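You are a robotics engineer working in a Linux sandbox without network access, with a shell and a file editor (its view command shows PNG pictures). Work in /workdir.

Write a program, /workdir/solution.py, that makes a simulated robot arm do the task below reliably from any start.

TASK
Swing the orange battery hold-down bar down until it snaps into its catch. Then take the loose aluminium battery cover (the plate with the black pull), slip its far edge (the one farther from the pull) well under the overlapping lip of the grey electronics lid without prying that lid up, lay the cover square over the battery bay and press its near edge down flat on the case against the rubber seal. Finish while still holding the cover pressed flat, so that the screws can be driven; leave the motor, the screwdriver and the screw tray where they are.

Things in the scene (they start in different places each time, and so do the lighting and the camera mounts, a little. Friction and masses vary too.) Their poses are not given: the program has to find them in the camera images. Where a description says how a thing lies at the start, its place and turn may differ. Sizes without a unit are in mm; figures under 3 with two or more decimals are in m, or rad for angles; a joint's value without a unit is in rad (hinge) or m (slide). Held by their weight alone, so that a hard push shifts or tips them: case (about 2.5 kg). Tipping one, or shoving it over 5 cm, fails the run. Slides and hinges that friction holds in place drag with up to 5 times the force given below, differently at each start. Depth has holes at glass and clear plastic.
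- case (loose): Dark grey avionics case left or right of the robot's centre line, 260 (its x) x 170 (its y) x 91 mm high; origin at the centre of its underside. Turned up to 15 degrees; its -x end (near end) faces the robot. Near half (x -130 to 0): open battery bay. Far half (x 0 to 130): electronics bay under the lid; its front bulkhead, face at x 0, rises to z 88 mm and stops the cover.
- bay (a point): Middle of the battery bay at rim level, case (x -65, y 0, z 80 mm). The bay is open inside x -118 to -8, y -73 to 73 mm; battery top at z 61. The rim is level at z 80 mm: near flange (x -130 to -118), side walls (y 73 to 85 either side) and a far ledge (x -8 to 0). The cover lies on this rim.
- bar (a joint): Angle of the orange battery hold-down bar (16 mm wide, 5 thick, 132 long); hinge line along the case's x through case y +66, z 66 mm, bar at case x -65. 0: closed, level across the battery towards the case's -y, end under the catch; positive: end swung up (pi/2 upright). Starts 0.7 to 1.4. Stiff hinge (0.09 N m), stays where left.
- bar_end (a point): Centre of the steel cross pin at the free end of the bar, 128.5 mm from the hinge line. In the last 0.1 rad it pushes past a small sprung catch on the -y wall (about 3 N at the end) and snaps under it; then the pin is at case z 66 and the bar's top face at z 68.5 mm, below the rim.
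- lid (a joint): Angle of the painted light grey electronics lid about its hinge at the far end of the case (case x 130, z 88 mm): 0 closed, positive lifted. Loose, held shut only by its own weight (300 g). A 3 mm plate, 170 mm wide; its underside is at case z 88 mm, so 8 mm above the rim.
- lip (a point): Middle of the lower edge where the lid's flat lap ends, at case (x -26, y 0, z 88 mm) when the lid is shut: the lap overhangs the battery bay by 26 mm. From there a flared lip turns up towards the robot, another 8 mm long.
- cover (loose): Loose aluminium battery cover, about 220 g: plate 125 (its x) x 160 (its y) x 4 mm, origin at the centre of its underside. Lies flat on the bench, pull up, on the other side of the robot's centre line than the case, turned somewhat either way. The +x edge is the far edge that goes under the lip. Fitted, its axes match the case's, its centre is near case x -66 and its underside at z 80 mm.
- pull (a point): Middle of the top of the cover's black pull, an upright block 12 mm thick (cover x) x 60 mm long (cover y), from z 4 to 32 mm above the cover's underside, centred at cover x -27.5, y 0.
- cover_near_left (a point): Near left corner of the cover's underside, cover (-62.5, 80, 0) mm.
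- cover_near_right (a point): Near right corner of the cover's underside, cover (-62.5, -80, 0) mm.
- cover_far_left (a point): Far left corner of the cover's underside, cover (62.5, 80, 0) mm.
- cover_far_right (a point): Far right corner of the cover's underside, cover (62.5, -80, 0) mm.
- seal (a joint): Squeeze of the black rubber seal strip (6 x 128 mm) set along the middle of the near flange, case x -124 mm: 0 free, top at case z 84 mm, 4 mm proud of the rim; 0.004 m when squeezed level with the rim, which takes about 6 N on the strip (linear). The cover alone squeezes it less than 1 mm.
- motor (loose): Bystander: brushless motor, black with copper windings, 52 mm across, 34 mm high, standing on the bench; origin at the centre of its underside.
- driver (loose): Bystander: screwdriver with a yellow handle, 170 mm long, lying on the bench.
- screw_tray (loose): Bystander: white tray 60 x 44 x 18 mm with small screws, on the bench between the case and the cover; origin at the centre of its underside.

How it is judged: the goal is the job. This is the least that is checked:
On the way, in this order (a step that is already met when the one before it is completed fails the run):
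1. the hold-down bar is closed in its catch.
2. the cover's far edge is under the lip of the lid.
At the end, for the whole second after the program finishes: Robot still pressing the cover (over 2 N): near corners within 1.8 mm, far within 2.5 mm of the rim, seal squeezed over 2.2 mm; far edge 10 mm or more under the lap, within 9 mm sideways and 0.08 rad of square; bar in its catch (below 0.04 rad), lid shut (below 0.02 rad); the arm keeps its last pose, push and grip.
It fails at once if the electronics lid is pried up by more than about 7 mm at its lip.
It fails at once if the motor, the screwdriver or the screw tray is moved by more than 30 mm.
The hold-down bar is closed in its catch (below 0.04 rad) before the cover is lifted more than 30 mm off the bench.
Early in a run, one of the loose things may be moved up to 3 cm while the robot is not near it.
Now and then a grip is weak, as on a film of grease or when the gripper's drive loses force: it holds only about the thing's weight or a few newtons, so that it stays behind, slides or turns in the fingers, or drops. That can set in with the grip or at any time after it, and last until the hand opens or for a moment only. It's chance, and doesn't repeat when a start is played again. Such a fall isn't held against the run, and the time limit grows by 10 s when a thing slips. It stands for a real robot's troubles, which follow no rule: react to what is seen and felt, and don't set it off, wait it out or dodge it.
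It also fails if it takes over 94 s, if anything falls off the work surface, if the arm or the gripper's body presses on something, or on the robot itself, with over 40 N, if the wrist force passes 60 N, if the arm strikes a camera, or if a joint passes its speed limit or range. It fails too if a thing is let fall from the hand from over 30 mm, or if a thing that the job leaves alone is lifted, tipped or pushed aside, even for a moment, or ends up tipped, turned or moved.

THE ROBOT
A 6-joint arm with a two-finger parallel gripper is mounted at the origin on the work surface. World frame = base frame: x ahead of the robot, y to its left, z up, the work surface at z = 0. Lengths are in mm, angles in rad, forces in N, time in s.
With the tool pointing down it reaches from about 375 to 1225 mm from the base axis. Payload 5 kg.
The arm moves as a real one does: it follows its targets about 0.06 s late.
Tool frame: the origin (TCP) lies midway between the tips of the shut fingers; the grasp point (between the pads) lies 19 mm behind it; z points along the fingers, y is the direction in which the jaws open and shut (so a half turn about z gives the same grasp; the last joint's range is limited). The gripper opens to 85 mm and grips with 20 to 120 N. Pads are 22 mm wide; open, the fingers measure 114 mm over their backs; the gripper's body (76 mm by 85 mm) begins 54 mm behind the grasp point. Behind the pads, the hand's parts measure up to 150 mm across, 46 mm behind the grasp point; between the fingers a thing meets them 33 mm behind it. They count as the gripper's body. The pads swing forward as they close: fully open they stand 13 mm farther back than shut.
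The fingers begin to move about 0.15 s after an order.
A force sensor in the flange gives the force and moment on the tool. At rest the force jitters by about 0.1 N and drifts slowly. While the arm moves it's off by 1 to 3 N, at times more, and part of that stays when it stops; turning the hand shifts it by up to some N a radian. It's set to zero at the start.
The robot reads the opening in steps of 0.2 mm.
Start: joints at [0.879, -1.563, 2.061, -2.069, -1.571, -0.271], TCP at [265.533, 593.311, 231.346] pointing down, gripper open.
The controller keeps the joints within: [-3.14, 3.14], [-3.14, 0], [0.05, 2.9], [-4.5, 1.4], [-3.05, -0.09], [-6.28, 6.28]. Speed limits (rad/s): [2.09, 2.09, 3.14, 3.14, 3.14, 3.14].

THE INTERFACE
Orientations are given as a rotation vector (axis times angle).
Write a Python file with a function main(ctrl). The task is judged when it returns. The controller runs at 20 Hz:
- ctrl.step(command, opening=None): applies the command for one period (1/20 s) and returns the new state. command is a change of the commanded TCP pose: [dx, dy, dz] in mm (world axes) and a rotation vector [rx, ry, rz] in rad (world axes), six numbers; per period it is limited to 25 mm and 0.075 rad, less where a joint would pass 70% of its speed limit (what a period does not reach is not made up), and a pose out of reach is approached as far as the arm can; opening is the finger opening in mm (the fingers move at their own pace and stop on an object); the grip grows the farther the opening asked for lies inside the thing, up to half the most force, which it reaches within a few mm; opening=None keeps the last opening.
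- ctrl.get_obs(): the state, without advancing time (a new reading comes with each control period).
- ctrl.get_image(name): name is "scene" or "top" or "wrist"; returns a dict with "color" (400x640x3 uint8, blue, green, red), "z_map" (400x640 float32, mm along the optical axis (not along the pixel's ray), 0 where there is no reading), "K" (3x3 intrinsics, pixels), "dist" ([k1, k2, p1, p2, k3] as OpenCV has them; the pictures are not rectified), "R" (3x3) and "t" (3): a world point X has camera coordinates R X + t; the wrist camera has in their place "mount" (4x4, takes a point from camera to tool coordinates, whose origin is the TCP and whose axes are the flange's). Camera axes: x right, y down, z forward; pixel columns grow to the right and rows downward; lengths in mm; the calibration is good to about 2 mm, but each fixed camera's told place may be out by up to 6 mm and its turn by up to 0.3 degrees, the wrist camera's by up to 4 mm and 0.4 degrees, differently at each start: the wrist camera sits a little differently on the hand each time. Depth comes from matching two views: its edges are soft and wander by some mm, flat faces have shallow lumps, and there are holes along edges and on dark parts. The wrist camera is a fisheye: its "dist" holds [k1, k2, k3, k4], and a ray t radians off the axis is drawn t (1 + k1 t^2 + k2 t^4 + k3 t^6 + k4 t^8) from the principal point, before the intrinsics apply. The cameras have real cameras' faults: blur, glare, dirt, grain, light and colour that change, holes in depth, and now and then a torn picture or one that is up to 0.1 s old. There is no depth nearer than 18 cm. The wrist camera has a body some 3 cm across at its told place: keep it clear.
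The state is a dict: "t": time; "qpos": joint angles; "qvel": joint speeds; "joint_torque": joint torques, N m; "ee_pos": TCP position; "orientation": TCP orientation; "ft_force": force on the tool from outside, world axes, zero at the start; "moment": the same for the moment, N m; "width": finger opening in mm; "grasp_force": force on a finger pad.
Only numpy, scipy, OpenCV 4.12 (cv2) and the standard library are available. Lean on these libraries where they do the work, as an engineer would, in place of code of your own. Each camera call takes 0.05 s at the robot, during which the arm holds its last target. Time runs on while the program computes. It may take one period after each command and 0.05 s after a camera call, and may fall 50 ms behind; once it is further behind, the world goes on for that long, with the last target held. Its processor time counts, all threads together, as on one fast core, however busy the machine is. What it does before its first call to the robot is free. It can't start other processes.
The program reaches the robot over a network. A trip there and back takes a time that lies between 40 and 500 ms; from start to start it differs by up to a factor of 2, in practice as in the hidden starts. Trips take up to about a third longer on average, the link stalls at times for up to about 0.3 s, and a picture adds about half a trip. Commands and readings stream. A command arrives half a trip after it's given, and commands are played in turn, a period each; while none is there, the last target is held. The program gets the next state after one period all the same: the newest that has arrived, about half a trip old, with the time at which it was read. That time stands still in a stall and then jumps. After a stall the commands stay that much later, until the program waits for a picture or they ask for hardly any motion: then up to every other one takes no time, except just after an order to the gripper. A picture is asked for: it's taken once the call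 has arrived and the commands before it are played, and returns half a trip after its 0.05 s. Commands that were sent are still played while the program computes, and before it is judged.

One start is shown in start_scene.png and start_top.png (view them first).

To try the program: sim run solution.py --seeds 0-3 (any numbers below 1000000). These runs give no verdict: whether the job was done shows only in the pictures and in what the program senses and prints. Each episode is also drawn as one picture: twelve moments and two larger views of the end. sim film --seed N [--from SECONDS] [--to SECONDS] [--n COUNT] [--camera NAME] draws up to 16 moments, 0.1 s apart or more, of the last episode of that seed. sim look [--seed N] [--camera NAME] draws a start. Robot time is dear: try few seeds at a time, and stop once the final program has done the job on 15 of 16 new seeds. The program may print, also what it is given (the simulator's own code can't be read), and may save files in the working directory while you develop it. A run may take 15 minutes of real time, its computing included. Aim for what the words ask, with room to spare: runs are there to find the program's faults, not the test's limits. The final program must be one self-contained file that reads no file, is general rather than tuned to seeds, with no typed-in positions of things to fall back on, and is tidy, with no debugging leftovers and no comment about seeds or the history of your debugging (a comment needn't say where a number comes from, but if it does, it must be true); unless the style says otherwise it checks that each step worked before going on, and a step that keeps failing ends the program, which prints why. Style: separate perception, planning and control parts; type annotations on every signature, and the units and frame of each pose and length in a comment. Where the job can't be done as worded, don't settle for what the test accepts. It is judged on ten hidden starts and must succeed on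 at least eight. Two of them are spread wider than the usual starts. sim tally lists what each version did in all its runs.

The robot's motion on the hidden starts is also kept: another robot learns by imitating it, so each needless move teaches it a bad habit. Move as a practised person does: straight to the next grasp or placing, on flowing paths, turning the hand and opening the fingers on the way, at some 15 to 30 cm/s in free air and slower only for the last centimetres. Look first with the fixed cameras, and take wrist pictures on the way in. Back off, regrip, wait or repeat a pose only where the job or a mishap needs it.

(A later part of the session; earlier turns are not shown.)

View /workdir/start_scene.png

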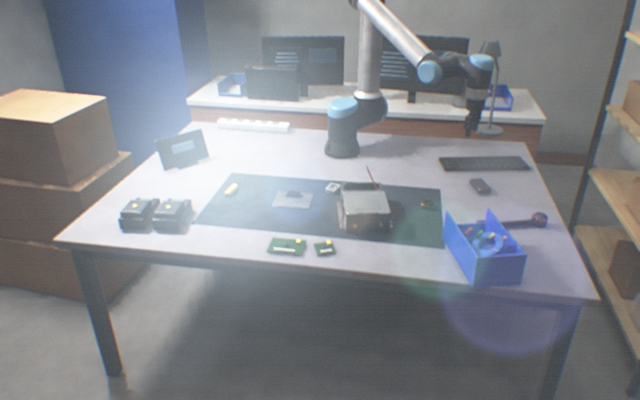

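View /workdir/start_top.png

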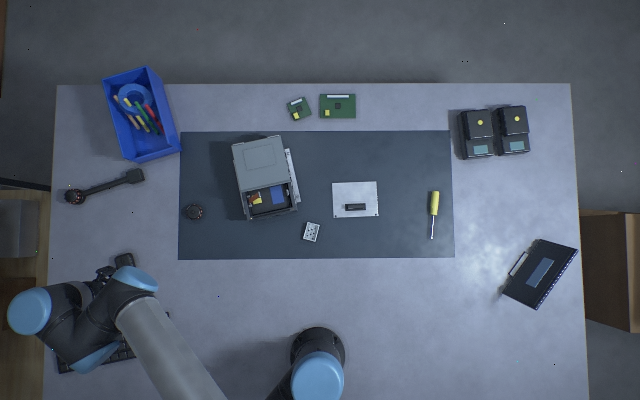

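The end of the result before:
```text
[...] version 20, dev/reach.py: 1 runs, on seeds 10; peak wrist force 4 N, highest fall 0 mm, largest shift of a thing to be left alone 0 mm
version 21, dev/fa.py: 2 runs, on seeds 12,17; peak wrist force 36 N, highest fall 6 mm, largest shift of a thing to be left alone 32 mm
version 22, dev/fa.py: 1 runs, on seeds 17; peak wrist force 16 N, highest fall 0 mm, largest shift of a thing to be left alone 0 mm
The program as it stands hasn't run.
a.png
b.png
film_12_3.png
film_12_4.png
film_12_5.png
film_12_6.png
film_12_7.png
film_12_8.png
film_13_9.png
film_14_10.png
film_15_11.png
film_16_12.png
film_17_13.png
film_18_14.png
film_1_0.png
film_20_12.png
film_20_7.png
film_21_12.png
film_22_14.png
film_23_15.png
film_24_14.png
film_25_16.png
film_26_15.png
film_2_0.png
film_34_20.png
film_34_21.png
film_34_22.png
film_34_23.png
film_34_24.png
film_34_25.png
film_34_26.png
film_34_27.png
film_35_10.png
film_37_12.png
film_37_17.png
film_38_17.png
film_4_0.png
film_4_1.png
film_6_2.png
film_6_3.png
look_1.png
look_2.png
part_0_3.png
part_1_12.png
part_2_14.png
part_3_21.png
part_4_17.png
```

```bash
cd /workdir && sed -n 314,765p solution.py
```

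```bash
cd /workdir && sim run solution.py --seeds 100-103
```

```text
    return pixels + shifts[best][:, None] * normals, normals, contrasts[best] * in_sight, in_sight


def fit_outline(view: View, outline: Outline, guess: Array, doubt: Vector) -> Match:
    """Fit an outline to the picture's edges, allowing for bright faces looking a little large."""
    centre = outline.points.mean(axis=0)
    change = np.zeros(7)  # of the pose, in units of the doubt, and of the bloom

    def pose_after(change: Array) -> Array:
        step = change[:6] * doubt
        return guess @ make_pose(centre + step[:3], step[3:]) @ make_pose(-centre)

    def misses(change: Array) -> Array:
        pixels = view.project(transform(pose_after(change), outline.points[found]))
        bloom = 0.15 + 0.3 * change[6]  # pixels
        return np.sum((pixels - edges[found]) * normals[found], axis=1) - bloom

    def residuals(change: Array) -> Array:
        miss = misses(change)
        return np.r_[miss / np.sqrt(1 + (miss / tolerance) ** 2), change]

    for span, tolerance in ((6, 4.0), (4, 1.5), (2, 0.8)):  # pixels
        edges, normals, contrasts, in_sight = find_edges(view, outline, pose_after(change), span)
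        found = contrasts > 0
        if found.sum() < 25:
            return Match(guess, 0.0)
        change = least_squares(residuals, change, method="lm", max_nfev=60, ftol=1e-3).x
    close = np.abs(misses(change)) < 1.0
    sides_seen = np.sum(np.bincount(outline.side[found][close], minlength=1) >= 6)
    support = np.minimum(0.5 + 2 * contrasts[found][close], 1).sum()  # faint edges count half
    return Match(pose_after(change), support / in_sight.sum() if sides_seen >= 3 else 0.0)


def survey_case(view: View) -> Match:
    """Rough pose of the case, from the block it makes in the top camera's heights."""
    cell, margin = 8.0, 200.0  # mm
    count = 2 * int((WORKSPACE_REACH + margin) / cell) + 1
    points = view.cloud() - WORKSPACE[:3, 3]
    bins = (np.arange(count + 1) - count / 2) * cell
    votes = np.histogram2d(points[:, 1], points[:, 0], (bins, bins),
                           weights=np.where(np.abs(points[:, 2] - RIM_Z) < 32, 1, -1))[0]
    as_high = np.sign(cv2.GaussianBlur(votes, (0, 0), 0.7)).astype(np.float32)
    x, y = np.meshgrid(np.arange(-156, 157, 4.0), np.arange(-112, 113, 4.0))  # case frame, mm
    inside = ((np.abs(x) < 130) & (np.abs(y) < 85)).ravel()
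    weights = np.where(inside, 0.5 / inside.sum(), -0.5 / (~inside).sum())
    footprint = np.stack([x.ravel(), y.ravel(), np.zeros(x.size)], axis=1)

    def scores_at(heading: float) -> Array:
        turned = transform(make_pose(turn=(0, 0, heading)), footprint)
        return cv2.filter2D(as_high, -1, stencil(turned, weights, cell, margin))

    best = best_placing(WORKSPACE, cell, margin, np.arange(-0.6, 0.61, 0.05), scores_at)
    return Match(best.pose, max(best.score - 0.4, 0.0) / 0.6)  # clutter alone reaches about 0.4


def survey_cover(view: View, case: Array) -> Match:
    """Rough pose of the cover on the bench, from the top camera."""
    view = view.without(case, (-135, -90, 0), (135, 90, LID_TOP_Z))
    rough = search_outline(view, PLATE_AND_PULL, WORKSPACE, WORKSPACE_REACH, np.pi / 2, 6.0)
    return search_outline(view, PLATE_AND_PULL, rough.pose, 12.0, 0.12, 3.0)


def locate_case(view: View, guess: Array) -> Match:
    """Pose of the case near a guess, from a wrist picture."""
    rough = search_outline(view, CASE, guess, 55.0, 0.2, 3.0)
    match = best_of([fit_outline(view, CASE, start, LEVEL_DOUBT) for start in (guess, rough.pose)])
    # The bend of the lip looks much like its free edge: of two such lines, take the nearer.
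    nearer = fit_outline(view, CASE, match.pose @ make_pose((-6, 0, 0)), LEVEL_DOUBT)
    if nearer.score > 0.9 * match.score:
        match = nearer
    return Match(on_bench(match.pose, (LIP_EDGE_X, 40, LID_TOP_Z)), match.score)


def measure_bar(view: View, case: Array) -> Optional[float]:
    """Angle (rad) of the hold-down bar from the depth of its top face, if there is any."""
    points = transform(np.linalg.inv(case), view.cloud()) - BAR_HINGE
    radius = np.hypot(points[:, 1], points[:, 2])
    angle = np.arctan2(points[:, 2], -points[:, 1])
    on_bar = ((np.abs(points[:, 0]) < 7) & (radius > 45) & (radius < 120)
              & (points[:, 2] > -1) & (angle < 1.7))
    if on_bar.sum() < 15:
        return None
    return float(np.percentile(angle[on_bar] - BAR_HALF_THICKNESS / radius[on_bar], 70))


def shows_pull(view: View, cover: Array) -> bool:
    """Whether the picture is darker where the pull should be than on the plate beside it."""
    pull = np.linspace((PULL_X, -22, 18), (PULL_X, 22, 18), 12)  # mm, cover frame, as is `plate`
    plate = np.linspace((10, -50, COVER_TOP_Z), (10, 50, COVER_TOP_Z), 12)
    pixels = view.project(transform(cover, np.stack([pull, plate])))
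    on_pull, on_plate = np.median(sample(view.grey, pixels), axis=1)
    return bool(on_pull < 0.85 * on_plate)


def depth_agrees(view: View, cover: Array) -> bool:
    """Whether the depth, where there is any, puts a surface where the plate should be."""
    grid = np.meshgrid(np.linspace(-5, 50, 6), np.linspace(-65, 65, 10), [COVER_TOP_Z])  # mm
    points = transform(cover, np.stack(grid, axis=-1).reshape(1, -1, 3))
    depth = cv2.remap(view.depth, view.project(points).astype(np.float32), None, cv2.INTER_NEAREST)
    errors = (depth - transform(view.to_camera, points)[..., 2])[depth > 0]  # mm
    return len(errors) < 5 or bool(np.median(np.abs(errors)) < 12.0)


def locate_cover(view: View, guess: Array, reach: float = 60.0, swing: float = 0.5,
                 doubt: Vector = LEVEL_DOUBT) -> Match:
    """Pose of the cover within `reach` (mm) and `swing` (rad) of a guess, in the guess's plane."""
    rough = search_outline(view, PLATE_AND_PULL, guess, reach, swing, 4.0)
    rough = search_outline(view, PLATE_AND_PULL, rough.pose, 6.0, 0.06, 2.0)
    match = fit_outline(view, PLATE, rough.pose, doubt)
    in_sight = sample(view.clear, view.project(transform(match.pose, PLATE.points))[None]).mean()
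    could_be_lid = match.pose[2, 3] > RIM_Z - 20 and not shows_pull(view, match.pose)
    plausible = in_sight > 0.55 and not could_be_lid and depth_agrees(view, match.pose)
    return match if plausible else Match(match.pose, 0.0)


def raised_faces(view: View, guess: Array) -> list[Array]:
    """For each large flat face above the bench near a guess, the pose of a cover with that face."""
    points = view.cloud(3)
    points = points[(np.linalg.norm(points - guess[:3, 3], axis=1) < 280)
                    & (points[:, 2] > 8) & (points[:, 2] < 170)]
    random = np.random.default_rng(0)
    poses = []
    while len(points) > 200 and len(poses) < 5:
        a, b, c = points[random.integers(len(points), size=(3, 300))]
        normals = np.cross(b - a, c - a)
        normals /= np.linalg.norm(normals, axis=1, keepdims=True) + 1e-9
        inliers = np.abs(normals @ points.T - np.sum(normals * a, axis=1)[:, None]) < 2.0
        on_face = inliers[np.argmax(inliers.sum(axis=1) * (np.abs(normals[:, 2]) > 0.45))]
        if on_face.sum() < 150:
            break
        centre = points[on_face].mean(axis=0)
        normal = np.linalg.svd(points[on_face] - centre, full_matrices=False)[2][2]
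        lean = Rotation.align_vectors([normal * np.sign(normal[2])], [(0, 0, 1)])[0].as_rotvec()
        poses.append(make_pose(centre, lean) @ make_pose((0, 0, -COVER_TOP_Z), turn_of(guess)))
        points = points[~on_face]
    return poses


def beside_lid(view: View, case: Array, cover: Array) -> View:
    """The view, ignoring the lid if the cover is low enough to be partly behind it."""
    if cover[2, 3] > LID_UNDERSIDE_Z:
        return view
    return view.without(case, (LIP_EDGE_X - 5, -87, LID_UNDERSIDE_Z), (132, 87, LIP_EDGE_Z))


def locate_fallen_cover(view: View, case: Array, guess: Array) -> Match:
    """Pose of a cover that came down near a guess: on the bench, on something or leaning."""
    guess = on_bench(guess)
    matches = [locate_cover(beside_lid(view, case, face), face, 90.0, 2.0, FALLEN_DOUBT)
               for face in raised_faces(view, guess)]
    flat = locate_cover(beside_lid(view, case, guess), guess, 170.0, 2.0)
    best = best_of([flat] + matches)
    if tilt_of(best.pose) < 0.03 and abs(best.pose[2, 3]) < 6.0:
        return Match(on_bench(best.pose), best.score)
    return best


def locate_gripped_cover(view: View, expected: Array) -> Match:
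    """Pose of a cover that sits square in the jaws, a few mm from where it is expected."""
    rough = search_outline(view, PLATE_AND_PULL, expected, 12.0, 0.0, 1.5)
    return best_of([fit_outline(view, PLATE_AND_PULL, start, MOUNT_DOUBT)
                    for start in (expected, rough.pose)])


def locate_held_cover(view: View, expected: Array) -> Match:
    """Pose of the cover in the hand, where it may have sunk or turned between the pads."""
    match = fit_outline(view, PLATE_AND_PULL, expected, SLIP_DOUBT)
    if match.score >= GOOD_SCORE:
        return match
    pads = np.array([PULL_X, 0, 20.0])  # cover frame, mm
    slips = [expected @ make_pose(pads - (0, 0, sink), (roll, 0, 0)) @ make_pose(-pads)
             for sink in np.arange(0, 25, 4.0) for roll in np.arange(-0.3, 0.31, 0.1)]
    roughs = sorted((search_outline(view, PLATE_AND_PULL, slip, 6.0, 0.0, 3.0) for slip in slips),
                    key=lambda rough: -rough.score)
    return best_of([match] + [fit_outline(view, PLATE_AND_PULL, rough.pose, SLIP_DOUBT)
                              for rough in roughs[:3]])


# ==================================================================================================
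# Planning
# ==================================================================================================

PERIOD = 0.05  # s
FREE_SPEED = 280.0  # mm/s
ACCELERATION = 700.0  # mm/s^2
TURN_RADIUS = 280.0  # mm of path that a radian of turning counts for
INNER_REACH = 385.0  # mm from the base axis that passing moves keep outside

PUSH_RADIUS = 105.0  # mm from the hinge line to where the fingertips push the bar
LOOK_LEAN = 0.45  # rad that the hand leans over to look at the bar and meet it
PRELOAD = 0.55  # mm that a press is ordered past its stop, which the arm gives way to

APPROACH_OPENING = 42.0  # mm
LOOSE_OPENING = 18.0  # mm
# A light grip: under a flat push the pull slides in the pads before the wrist is overloaded.
GRIP_OPENING = PULL_THICKNESS - 0.6  # mm
# The fingertips reach down to the pull's foot, so they press on it directly, not by friction.
GRIP_HEIGHT = PULL_FOOT_Z + 0.1  # mm of the TCP above the cover's underside

# Middle of the underside of the cover's far edge (mm, case frame), and the cover's tilt there.
CARRY_Z = 118.0  # crossing the side of the case
HOVER_EDGE, HOVER_TILT = (-51.0, 0.0, 93.0), 0.075  # for the last look, short of the lip
ENTRY_EDGE = (-42.0, 0.0, RIM_Z + 1.4)  # level with the slot under the lap
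TUCKED_EDGE, TUCKED_TILT = (FITTED_EDGE_X, 0.0, RIM_Z + 1.4), 0.05  # still clear of the seal

# Tool axes in the case or cover frame: pointing down, jaws along x, camera on the +y side.
HAND_DOWN = make_pose(turn=np.pi * np.array([1, 1, 0]) / np.sqrt(2))


class Waypoint(NamedTuple):
    """A corner or the end of a move."""

    pose: Array  # of the TCP, world frame
    speed: float  # mm/s on the way to it
    blend: float = 0.0  # mm before and after it over which the corner is rounded
    opening: Optional[float] = None  # mm, ordered on the way to it


def trajectory(start: Array, waypoints: Sequence[Waypoint]) -> list[tuple[Array, Optional[float]]]:
    """TCP pose and finger order (mm) for each period of one flowing move, from rest to rest."""
    poses = [start] + [waypoint.pose for waypoint in waypoints]
    nodes = np.array([np.r_[p[:3, 3], TURN_RADIUS * turn_of(p @ np.linalg.inv(start))] for p in poses])
    lengths = np.linalg.norm(np.diff(nodes, axis=0), axis=1) + 1e-9
    directions = np.diff(nodes, axis=0) / lengths[:, None]
    knots = np.r_[0, np.cumsum(lengths)]
    along = np.linspace(0, knots[-1], int(knots[-1] / 0.5) + 5)
    leg = np.minimum(np.searchsorted(knots, along, side="right") - 1, len(waypoints) - 1)
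    path = nodes[leg] + (along - knots[leg])[:, None] * directions[leg]
    limit = np.array([waypoint.speed for waypoint in waypoints], float)[leg]

    # Round each corner with a parabola, and slow down as much as its bend needs.
    for i, waypoint in enumerate(waypoints[:-1]):
        blend = max(min(waypoint.blend, 0.9 * lengths[i], 0.9 * lengths[i + 1]), 1e-3)
        bend = directions[i + 1] - directions[i]
        depth = np.maximum(blend - np.abs(along - knots[i + 1]), 0)
        path += (depth ** 2 / (4 * blend))[:, None] * bend
        fastest = np.sqrt(2 * ACCELERATION * max(blend, 1.0) / (np.linalg.norm(bend) + 1e-9))
        limit[depth > 0] = np.minimum(limit[depth > 0], fastest)

    # The fastest speeds within the limits and the acceleration, lightly smoothed in time.
    steps = np.linalg.norm(np.diff(path, axis=0), axis=1) + 1e-9
    gain = 2 * ACCELERATION * np.r_[0, np.cumsum(steps)]
    squared = np.minimum.accumulate(np.r_[0, limit[1:-1] ** 2, 0] - gain) + gain
    squared = np.minimum.accumulate((squared + gain)[::-1])[::-1] - gain
    speed = np.sqrt(np.maximum(squared, 0))
    times = np.r_[0, np.cumsum(2 * steps / (speed[:-1] + speed[1:] + 1e-9))]
    ticks = np.arange(-1, np.ceil(times[-1] / PERIOD) + 3) * PERIOD
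    index = np.convolve(np.interp(ticks, times, np.arange(len(path))), np.ones(3) / 3, "valid")
    samples = np.stack([np.interp(index, np.arange(len(path)), column) for column in path.T], axis=1)
    attitude = make_pose(turn=turn_of(start))
    return [(make_pose(s[:3], s[3:] / TURN_RADIUS) @ attitude, waypoints[leg[int(i)]].opening)
            for s, i in zip(samples, index)]


def hand_pose(frame: Array, position: Vector, lean: float = 0.0) -> Array:
    """TCP pose at a position (mm) in `frame`, the fingertips leaning (rad) towards its -y."""
    return frame @ make_pose(position, (-lean, 0, 0)) @ HAND_DOWN


def within_reach(tool: Array) -> Array:
    """The TCP pose, moved out from the base axis if it is too near it."""
    moved = tool.copy()
    moved[:2, 3] *= max(1.0, INNER_REACH / np.linalg.norm(tool[:2, 3]))
    return moved


def plan_to_bar(case: Array, tool: Array) -> list[Waypoint]:
    """Shut the fingers on the way to a stop behind the bar, with the whole case in sight.

    The hand first rises if it is below the bar's reach (200 mm, world z); else it skirts the base.
    """
    goal = hand_pose(case, (BAR_HINGE[0], 85, 225), LOOK_LEAN)  # above the upright bar's end
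    if tool[2, 3] < 200.0:
        passing = raised(tool, 200.0 - tool[2, 3])
    else:
        line = np.linspace(tool[:3, 3], goal[:3, 3], 11)[1:-1]
        nearest = np.argmin(np.linalg.norm(line[:, :2], axis=1))
        turn = (nearest + 1) / 10 * turn_of(goal @ np.linalg.inv(tool))
        passing = within_reach(make_pose(line[nearest], turn) @ make_pose(turn=turn_of(tool)))
    return [Waypoint(passing, FREE_SPEED, 80.0, 0.0), Waypoint(goal, FREE_SPEED)]


def bar_push_pose(case: Array, angle: float, lean: float, gap: float = 0.0) -> Array:
    """TCP pose with the shut fingertips `gap` mm off the top face of the bar at `angle` (rad)."""
    along = np.array([0, -np.cos(angle), np.sin(angle)])
    normal = np.array([0, np.sin(angle), np.cos(angle)])
    standoff = BAR_HALF_THICKNESS + PAD_HALF_WIDTH * abs(np.sin(angle - lean)) + gap
    return hand_pose(case, BAR_HINGE + PUSH_RADIUS * along + standoff * normal, lean)


def plan_bar_sweep(case: Array, angle: Optional[float]) -> list[Waypoint]:
    """Meet the bar at `angle` (rad; upright if unknown) and follow its arc into the catch."""
    catch = 0.12  # rad, just before the bar's end meets the catch
    start = 1.5 if angle is None else max(angle, 0.25)  # rad
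    lean = min(LOOK_LEAN, 0.5 * start)
    path = [Waypoint(bar_push_pose(case, start, lean, gap=14.0), FREE_SPEED, 25.0)]
    for a in np.linspace(start, catch, int(start / 0.12) + 1)[1:]:
        path.append(Waypoint(bar_push_pose(case, a, lean * (a - catch) / (start - catch)), 150.0, 6.0))
    return path + [Waypoint(bar_push_pose(case, 0.0, 0.0, gap=-PRELOAD), 40.0)]


def plan_to_cover(cover: Array, tool: Array) -> list[Waypoint]:
    """Rise out of the battery bay and cross to a stop above the pull, opening the fingers."""
    return [Waypoint(raised(tool, LIP_EDGE_Z - tool[2, 3]), FREE_SPEED),
            Waypoint(raised(tool, 145.0 - tool[2, 3]), FREE_SPEED, 45.0, APPROACH_OPENING),
            Waypoint(hand_pose(cover, (PULL_X, 0, 115)), FREE_SPEED, opening=APPROACH_OPENING)]


def plan_search(near: Array, tool: Array, height: float) -> list[Waypoint]:
    """Rise to `height` (mm, world z) with open fingers, to look down on a cover's likely pose."""
    goal = within_reach(hand_pose(on_bench(near), (-10, -35, height)))
    path = [Waypoint(goal, FREE_SPEED, opening=APPROACH_OPENING)]
    if tool[2, 3] < 140.0:
        path.insert(0, Waypoint(raised(tool, 150.0 - tool[2, 3]), FREE_SPEED, 25.0, APPROACH_OPENING))
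    return path


def plan_grasp(cover: Array, clearance: float) -> list[Waypoint]:
    """Come down with the jaws either side of the pull, to `clearance` mm short of the full depth."""
    depth = GRIP_HEIGHT + clearance
    return [Waypoint(hand_pose(cover, (PULL_X, 0, 62)), FREE_SPEED, 25.0, APPROACH_OPENING),
            Waypoint(hand_pose(cover, (PULL_X, 0, depth + 14)), 200.0),
            Waypoint(hand_pose(cover, (PULL_X, 0, depth)), 80.0)]


def full_grip(held: Array) -> Array:
    """The cover's pose in the tool frame, gripped square and deep at the same place on the pull."""
    along_pull = np.linalg.inv(held)[1, 3]  # mm, cover frame
    return np.linalg.inv(hand_pose(np.eye(4), (PULL_X, along_pull, GRIP_HEIGHT)))


def carry_pose(case: Array, held: Array, edge: Vector, tilt: float) -> Array:
    """TCP pose that puts the middle of the cover's far edge at `edge` (mm, case frame).

    tilt: rad that the near edge is raised.
    """
    return case @ make_pose(edge, (0, tilt, 0)) @ make_pose((-COVER_HALF_X, 0, 0)) @ np.linalg.inv(held)


def plan_carry(case: Array, held: Array, tool: Array) -> list[Waypoint]:
    """Lift the cover over the side of the case and bring it to a stop short of the lip."""
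    aside = relative(case, tool @ held)[1, 3]  # mm, case frame
    gate_y = np.clip(0.8 * aside, -190.0, 190.0)  # mm, case frame: just clear of the case's side
    run_up = max(abs(aside) - 190.0, 0.0)  # mm of free bench over which the cover can climb
    lift = max(CARRY_Z - 0.6 * run_up, 55.0) - transform(tool @ held, COVER_CORNERS)[:, 2].min()
    gate = carry_pose(case, held, (HOVER_EDGE[0], gate_y, CARRY_Z), HOVER_TILT)
    path = [Waypoint(within_reach(gate), 250.0, 55.0),
            Waypoint(carry_pose(case, held, HOVER_EDGE, HOVER_TILT), 250.0)]
    if lift > 3.0:
        path.insert(0, Waypoint(raised(tool, lift), 220.0, 45.0 if run_up > 20 else 15.0))
    return path


def plan_landing(case: Array, held: Array) -> list[Waypoint]:
    """Dip the far edge to the slot, slowly enough to stop if it meets the rim early."""
    return [Waypoint(carry_pose(case, held, ENTRY_EDGE, HOVER_TILT), 14.0, 2.5)]


def plan_tuck(case: Array, held: Array, tool: Array) -> list[Waypoint]:
    """Slide the far edge under the lap; if it is under the lip already, square it up first."""
    slide = [Waypoint(carry_pose(case, held, TUCKED_EDGE, TUCKED_TILT), 50.0)]
    if not is_under_lip(case, tool @ held):
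        return plan_landing(case, held) + slide
    edge_x = transform(relative(case, tool @ held), COVER_CORNERS[2:])[:, 0].mean()
    edge = (min(edge_x, FITTED_EDGE_X - 3), 0, TUCKED_EDGE[2])
    return [Waypoint(carry_pose(case, held, edge, TUCKED_TILT), 30.0)] + slide


def plan_lay_down(case: Array, held: Array, gap: float) -> list[Waypoint]:
    """Level the tucked cover `gap` mm above the rim; below 0 it is pressed onto the rim."""
    return [Waypoint(carry_pose(case, held, (FITTED_EDGE_X, 0, RIM_Z + gap + 1.2), 0.0), 30.0, 0.5),
            Waypoint(carry_pose(case, held, (FITTED_EDGE_X, 0, RIM_Z + gap), 0.0), 8.0)]


def is_under_lip(case: Array, cover: Array) -> bool:
    """Whether the cover lies on the rim with a far corner under the lid, so it cannot be lifted."""
    corners = transform(relative(case, cover), COVER_CORNERS[2:])
    return bool(abs(corners[:, 1].mean()) < 60 and corners[:, 0].max() > LIP_EDGE_X - 3
                and abs(corners[:, 2].mean() - RIM_Z) < 6)


# ==================================================================================================
# Control
# ==================================================================================================

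ATTEMPTS = 3  # of a picture or of a single step
COVER_ATTEMPTS = 5  # of taking and fitting the cover
KNOCK_FORCE = 30.0  # N of unexpected force that stops a move
TOUCH_FORCE = 5.0  # N that stop the cover on its way under the lip, where it should touch nothing
PRESS_FORCE = 16.0  # N between the cover and the case, about twice what squeezes the seal flat
PRESS_RANGE = (11.0, 27.0)  # N
ARM_STIFFNESS = 20.0  # N/mm against a hard stop
SINK_LIMIT, TURN_LIMIT = 2.5, 0.04  # mm and rad that the cover may seem to move in a sound grip
SEATED_GAP = 0.8  # mm that the cover's corners may be off the rim


class Mishap(Exception):
    """A step went wrong and may be tried again; the message says how."""


class Knock(Mishap):
    """The tool met a force that it should not have."""


class Slip(Mishap):
    """The cover is still between the pads, but is moving or has moved there."""


class JobFailed(Exception):
    """The job cannot be finished; the message says why."""


class Robot:
    """The arm, the gripper and the cameras."""

    def __init__(self, ctrl: Any) -> None:
        self.ctrl = ctrl
        self.state = ctrl.get_obs()
        self.target = self.tool  # TCP pose last ordered
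        self.force_zero = np.zeros(3)  # N, world axes
        self.sound_grip = 0.0  # N on a pad when the cover's pose in the hand was last known
        self.mount_fix = np.eye(4)  # tool frame: from the wrist camera's told place to its real one

    @property
    def tool(self) -> Array:
        """TCP pose in the newest reading."""
        return make_pose(self.state["ee_pos"], self.state["orientation"])

    @property
    def force(self) -> Array:
        """Force (N, world axes) on the tool since the last `tare`."""
        return self.state["ft_force"] - self.force_zero

    def tare(self) -> None:
        """Count forces from the present reading."""
        self.force_zero = np.array(self.state["ft_force"])

    def step(self, pose: Array, opening: Optional[float] = None) -> None:
        """Order a TCP pose and a finger opening (mm) for one period."""
        command = np.r_[pose[:3, 3] - self.target[:3, 3], turn_of(pose @ np.linalg.inv(self.target))]
        self.state = self.ctrl.step(command, opening)
        self.target = pose

    def hold(self, seconds: float, opening: Optional[float] = None) -> None:
        """Keep the arm still, with an order (mm) to the fingers."""
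        for _ in range(round(seconds / PERIOD)):
            self.step(self.target, opening)

    def wait_for(self, condition: Callable[[], bool], seconds: float) -> bool:
        """Keep the arm still until the readings meet a condition; False if they do not in time."""
        for _ in range(round(seconds / PERIOD)):
            if condition():
```

```text
seed 100: ran (19.42 s, 0.65 s of it while the program computed)
  peaks (forces smoothed over 0.04 s; joint_speed as a share of its limit): {'wrist_N': 15.3, 'joint_speed': 0.29}
  printed:
    Cover fitted: far edge at case x -3.2 mm, 0.4 mm off centre, 0.1 mm above the rim, pressed with 16 N.
seed 101: ran (21.63 s, 0.67 s of it while the program computed)
  peaks (forces smoothed over 0.04 s; joint_speed as a share of its limit): {'wrist_N': 17.41, 'joint_speed': 0.3}
  printed:
    Cover fitted: far edge at case x -3.3 mm, -0.2 mm off centre, -0.1 mm above the rim, pressed with 15 N.
seed 102: ran (20.01 s, 0.8 s of it while the program computed)
  peaks (forces smoothed over 0.04 s; joint_speed as a share of its limit): {'wrist_N': 13.17, 'joint_speed': 0.31}
  printed:
    Cover fitted: far edge at case x -3.1 mm, 0.4 mm off centre, -0.1 mm above the rim, pressed with 14 N.
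seed 103: ran (20.56 s, 0.63 s of it while the program computed)
  peaks (forces smoothed over 0.04 s; joint_speed as a share of its limit): {'wrist_N': 16.61, 'joint_speed': 0.3}
  printed:
    Cover fitted: far edge at case x -3.2 mm, -0.3 mm off centre, 0.2 mm above the rim, pressed with 17 N.
seed 100 drawn, picture: /workdir/pics/film_42_100.png
seed 101 drawn, picture: /workdir/pics/film_42_101.png
seed 102 drawn, picture: /workdir/pics/film_42_102.png
seed 103 drawn, picture: /workdir/pics/film_42_103.png
4 run
```

View /workdir/pics/film_42_100.png

View /workdir/pics/film_42_101.png

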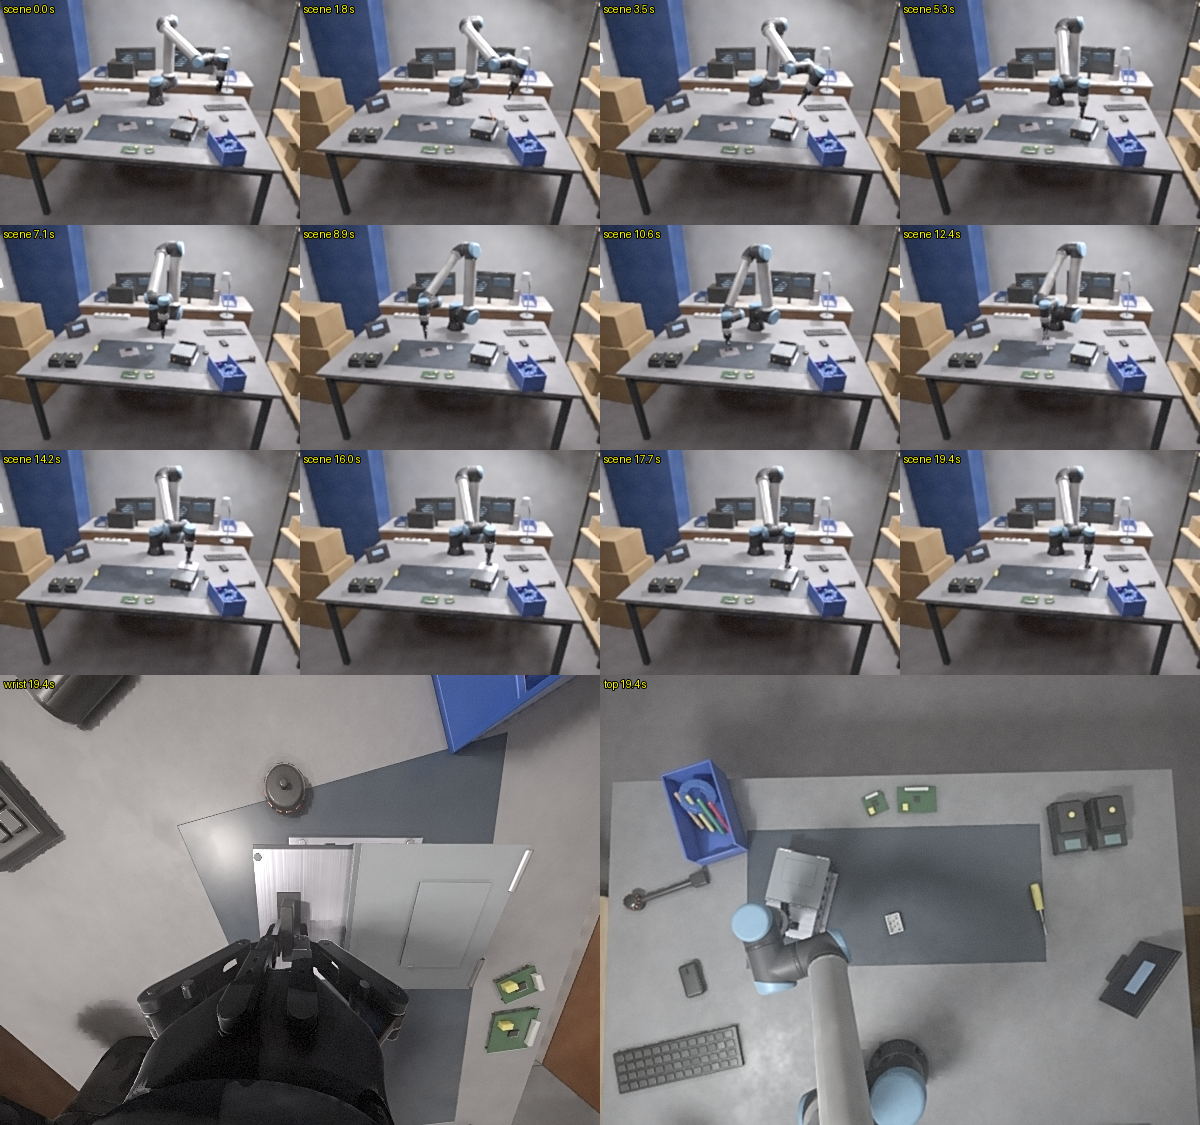

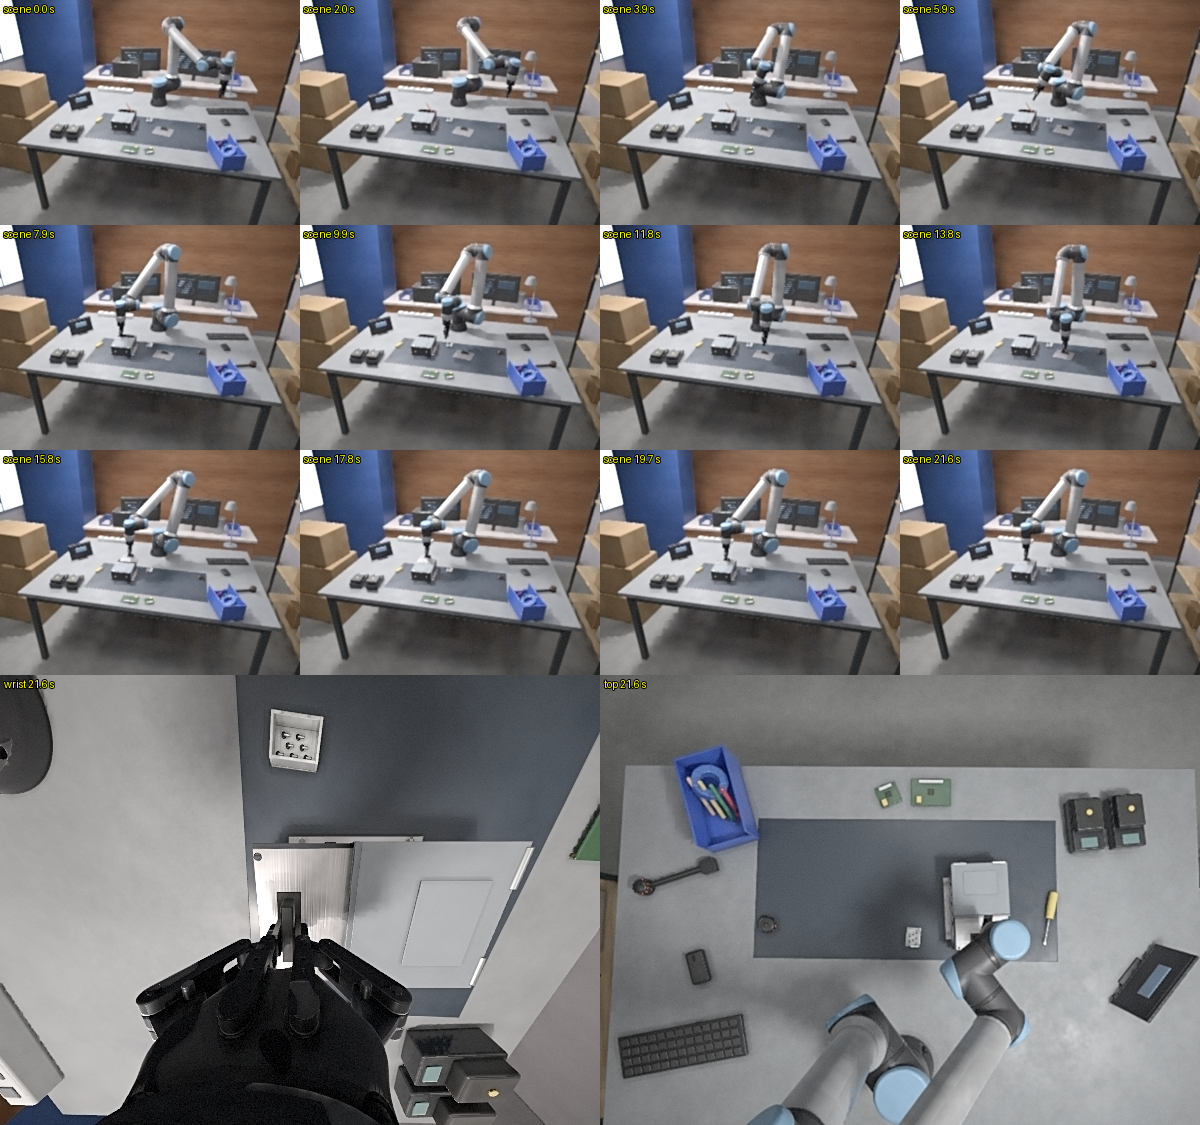

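```bash
cd /workdir && sim run solution.py --seeds 104-109
```

```text
seed 104: ran (20.48 s, 0.65 s of it while the program computed)
  peaks (forces smoothed over 0.04 s; joint_speed as a share of its limit): {'wrist_N': 13.4, 'joint_speed': 0.27}
  printed:
    Cover fitted: far edge at case x -3.1 mm, 0.4 mm off centre, 0.1 mm above the rim, pressed with 14 N.
seed 105: ran (18.89 s, 0.6 s of it while the program computed)
  peaks (forces smoothed over 0.04 s; joint_speed as a share of its limit): {'wrist_N': 15.7, 'joint_speed': 0.26}
  printed:
    Cover fitted: far edge at case x -3.2 mm, 0.1 mm off centre, -0.0 mm above the rim, pressed with 16 N.
seed 106: ran (21.22 s, 0.64 s of it while the program computed)
  peaks (forces smoothed over 0.04 s; joint_speed as a share of its limit): {'wrist_N': 16.92, 'joint_speed': 0.27}
  printed:
    Cover fitted: far edge at case x -3.3 mm, -0.1 mm off centre, -0.0 mm above the rim, pressed with 15 N.
seed 107: ran (19.13 s, 0.57 s of it while the program computed)
  peaks (forces smoothed over 0.04 s; joint_speed as a share of its limit): {'wrist_N': 16.54, 'joint_speed': 0.27}
  printed:
    Cover fitted: far edge at case x -3.3 mm, -0.0 mm off centre, -0.2 mm above the rim, pressed with 16 N.
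seed 108: ran (20.23 s, 0.55 s of it while the program computed)
  peaks (forces smoothed over 0.04 s; joint_speed as a share of its limit): {'wrist_N': 16.01, 'joint_speed': 0.31}
  printed:
    Cover fitted: far edge at case x -3.2 mm, 0.2 mm off centre, -0.1 mm above the rim, pressed with 17 N.
seed 109: ran (20.72 s, 0.61 s of it while the program computed)
  peaks (forces smoothed over 0.04 s; joint_speed as a share of its limit): {'wrist_N': 21.49, 'joint_speed': 0.28}
  printed:
    Cover fitted: far edge at case x -3.4 mm, -0.3 mm off centre, -0.0 mm above the rim, pressed with 19 N.
seed 104 drawn, picture: /workdir/pics/film_48_104.png
seed 105 drawn, picture: /workdir/pics/film_48_105.png
seed 106 drawn, picture: /workdir/pics/film_48_106.png
seed 107 drawn, picture: /workdir/pics/film_48_107.png
seed 108 drawn, picture: /workdir/pics/film_48_108.png
seed 109 drawn, picture: /workdir/pics/film_48_109.png
6 run
```

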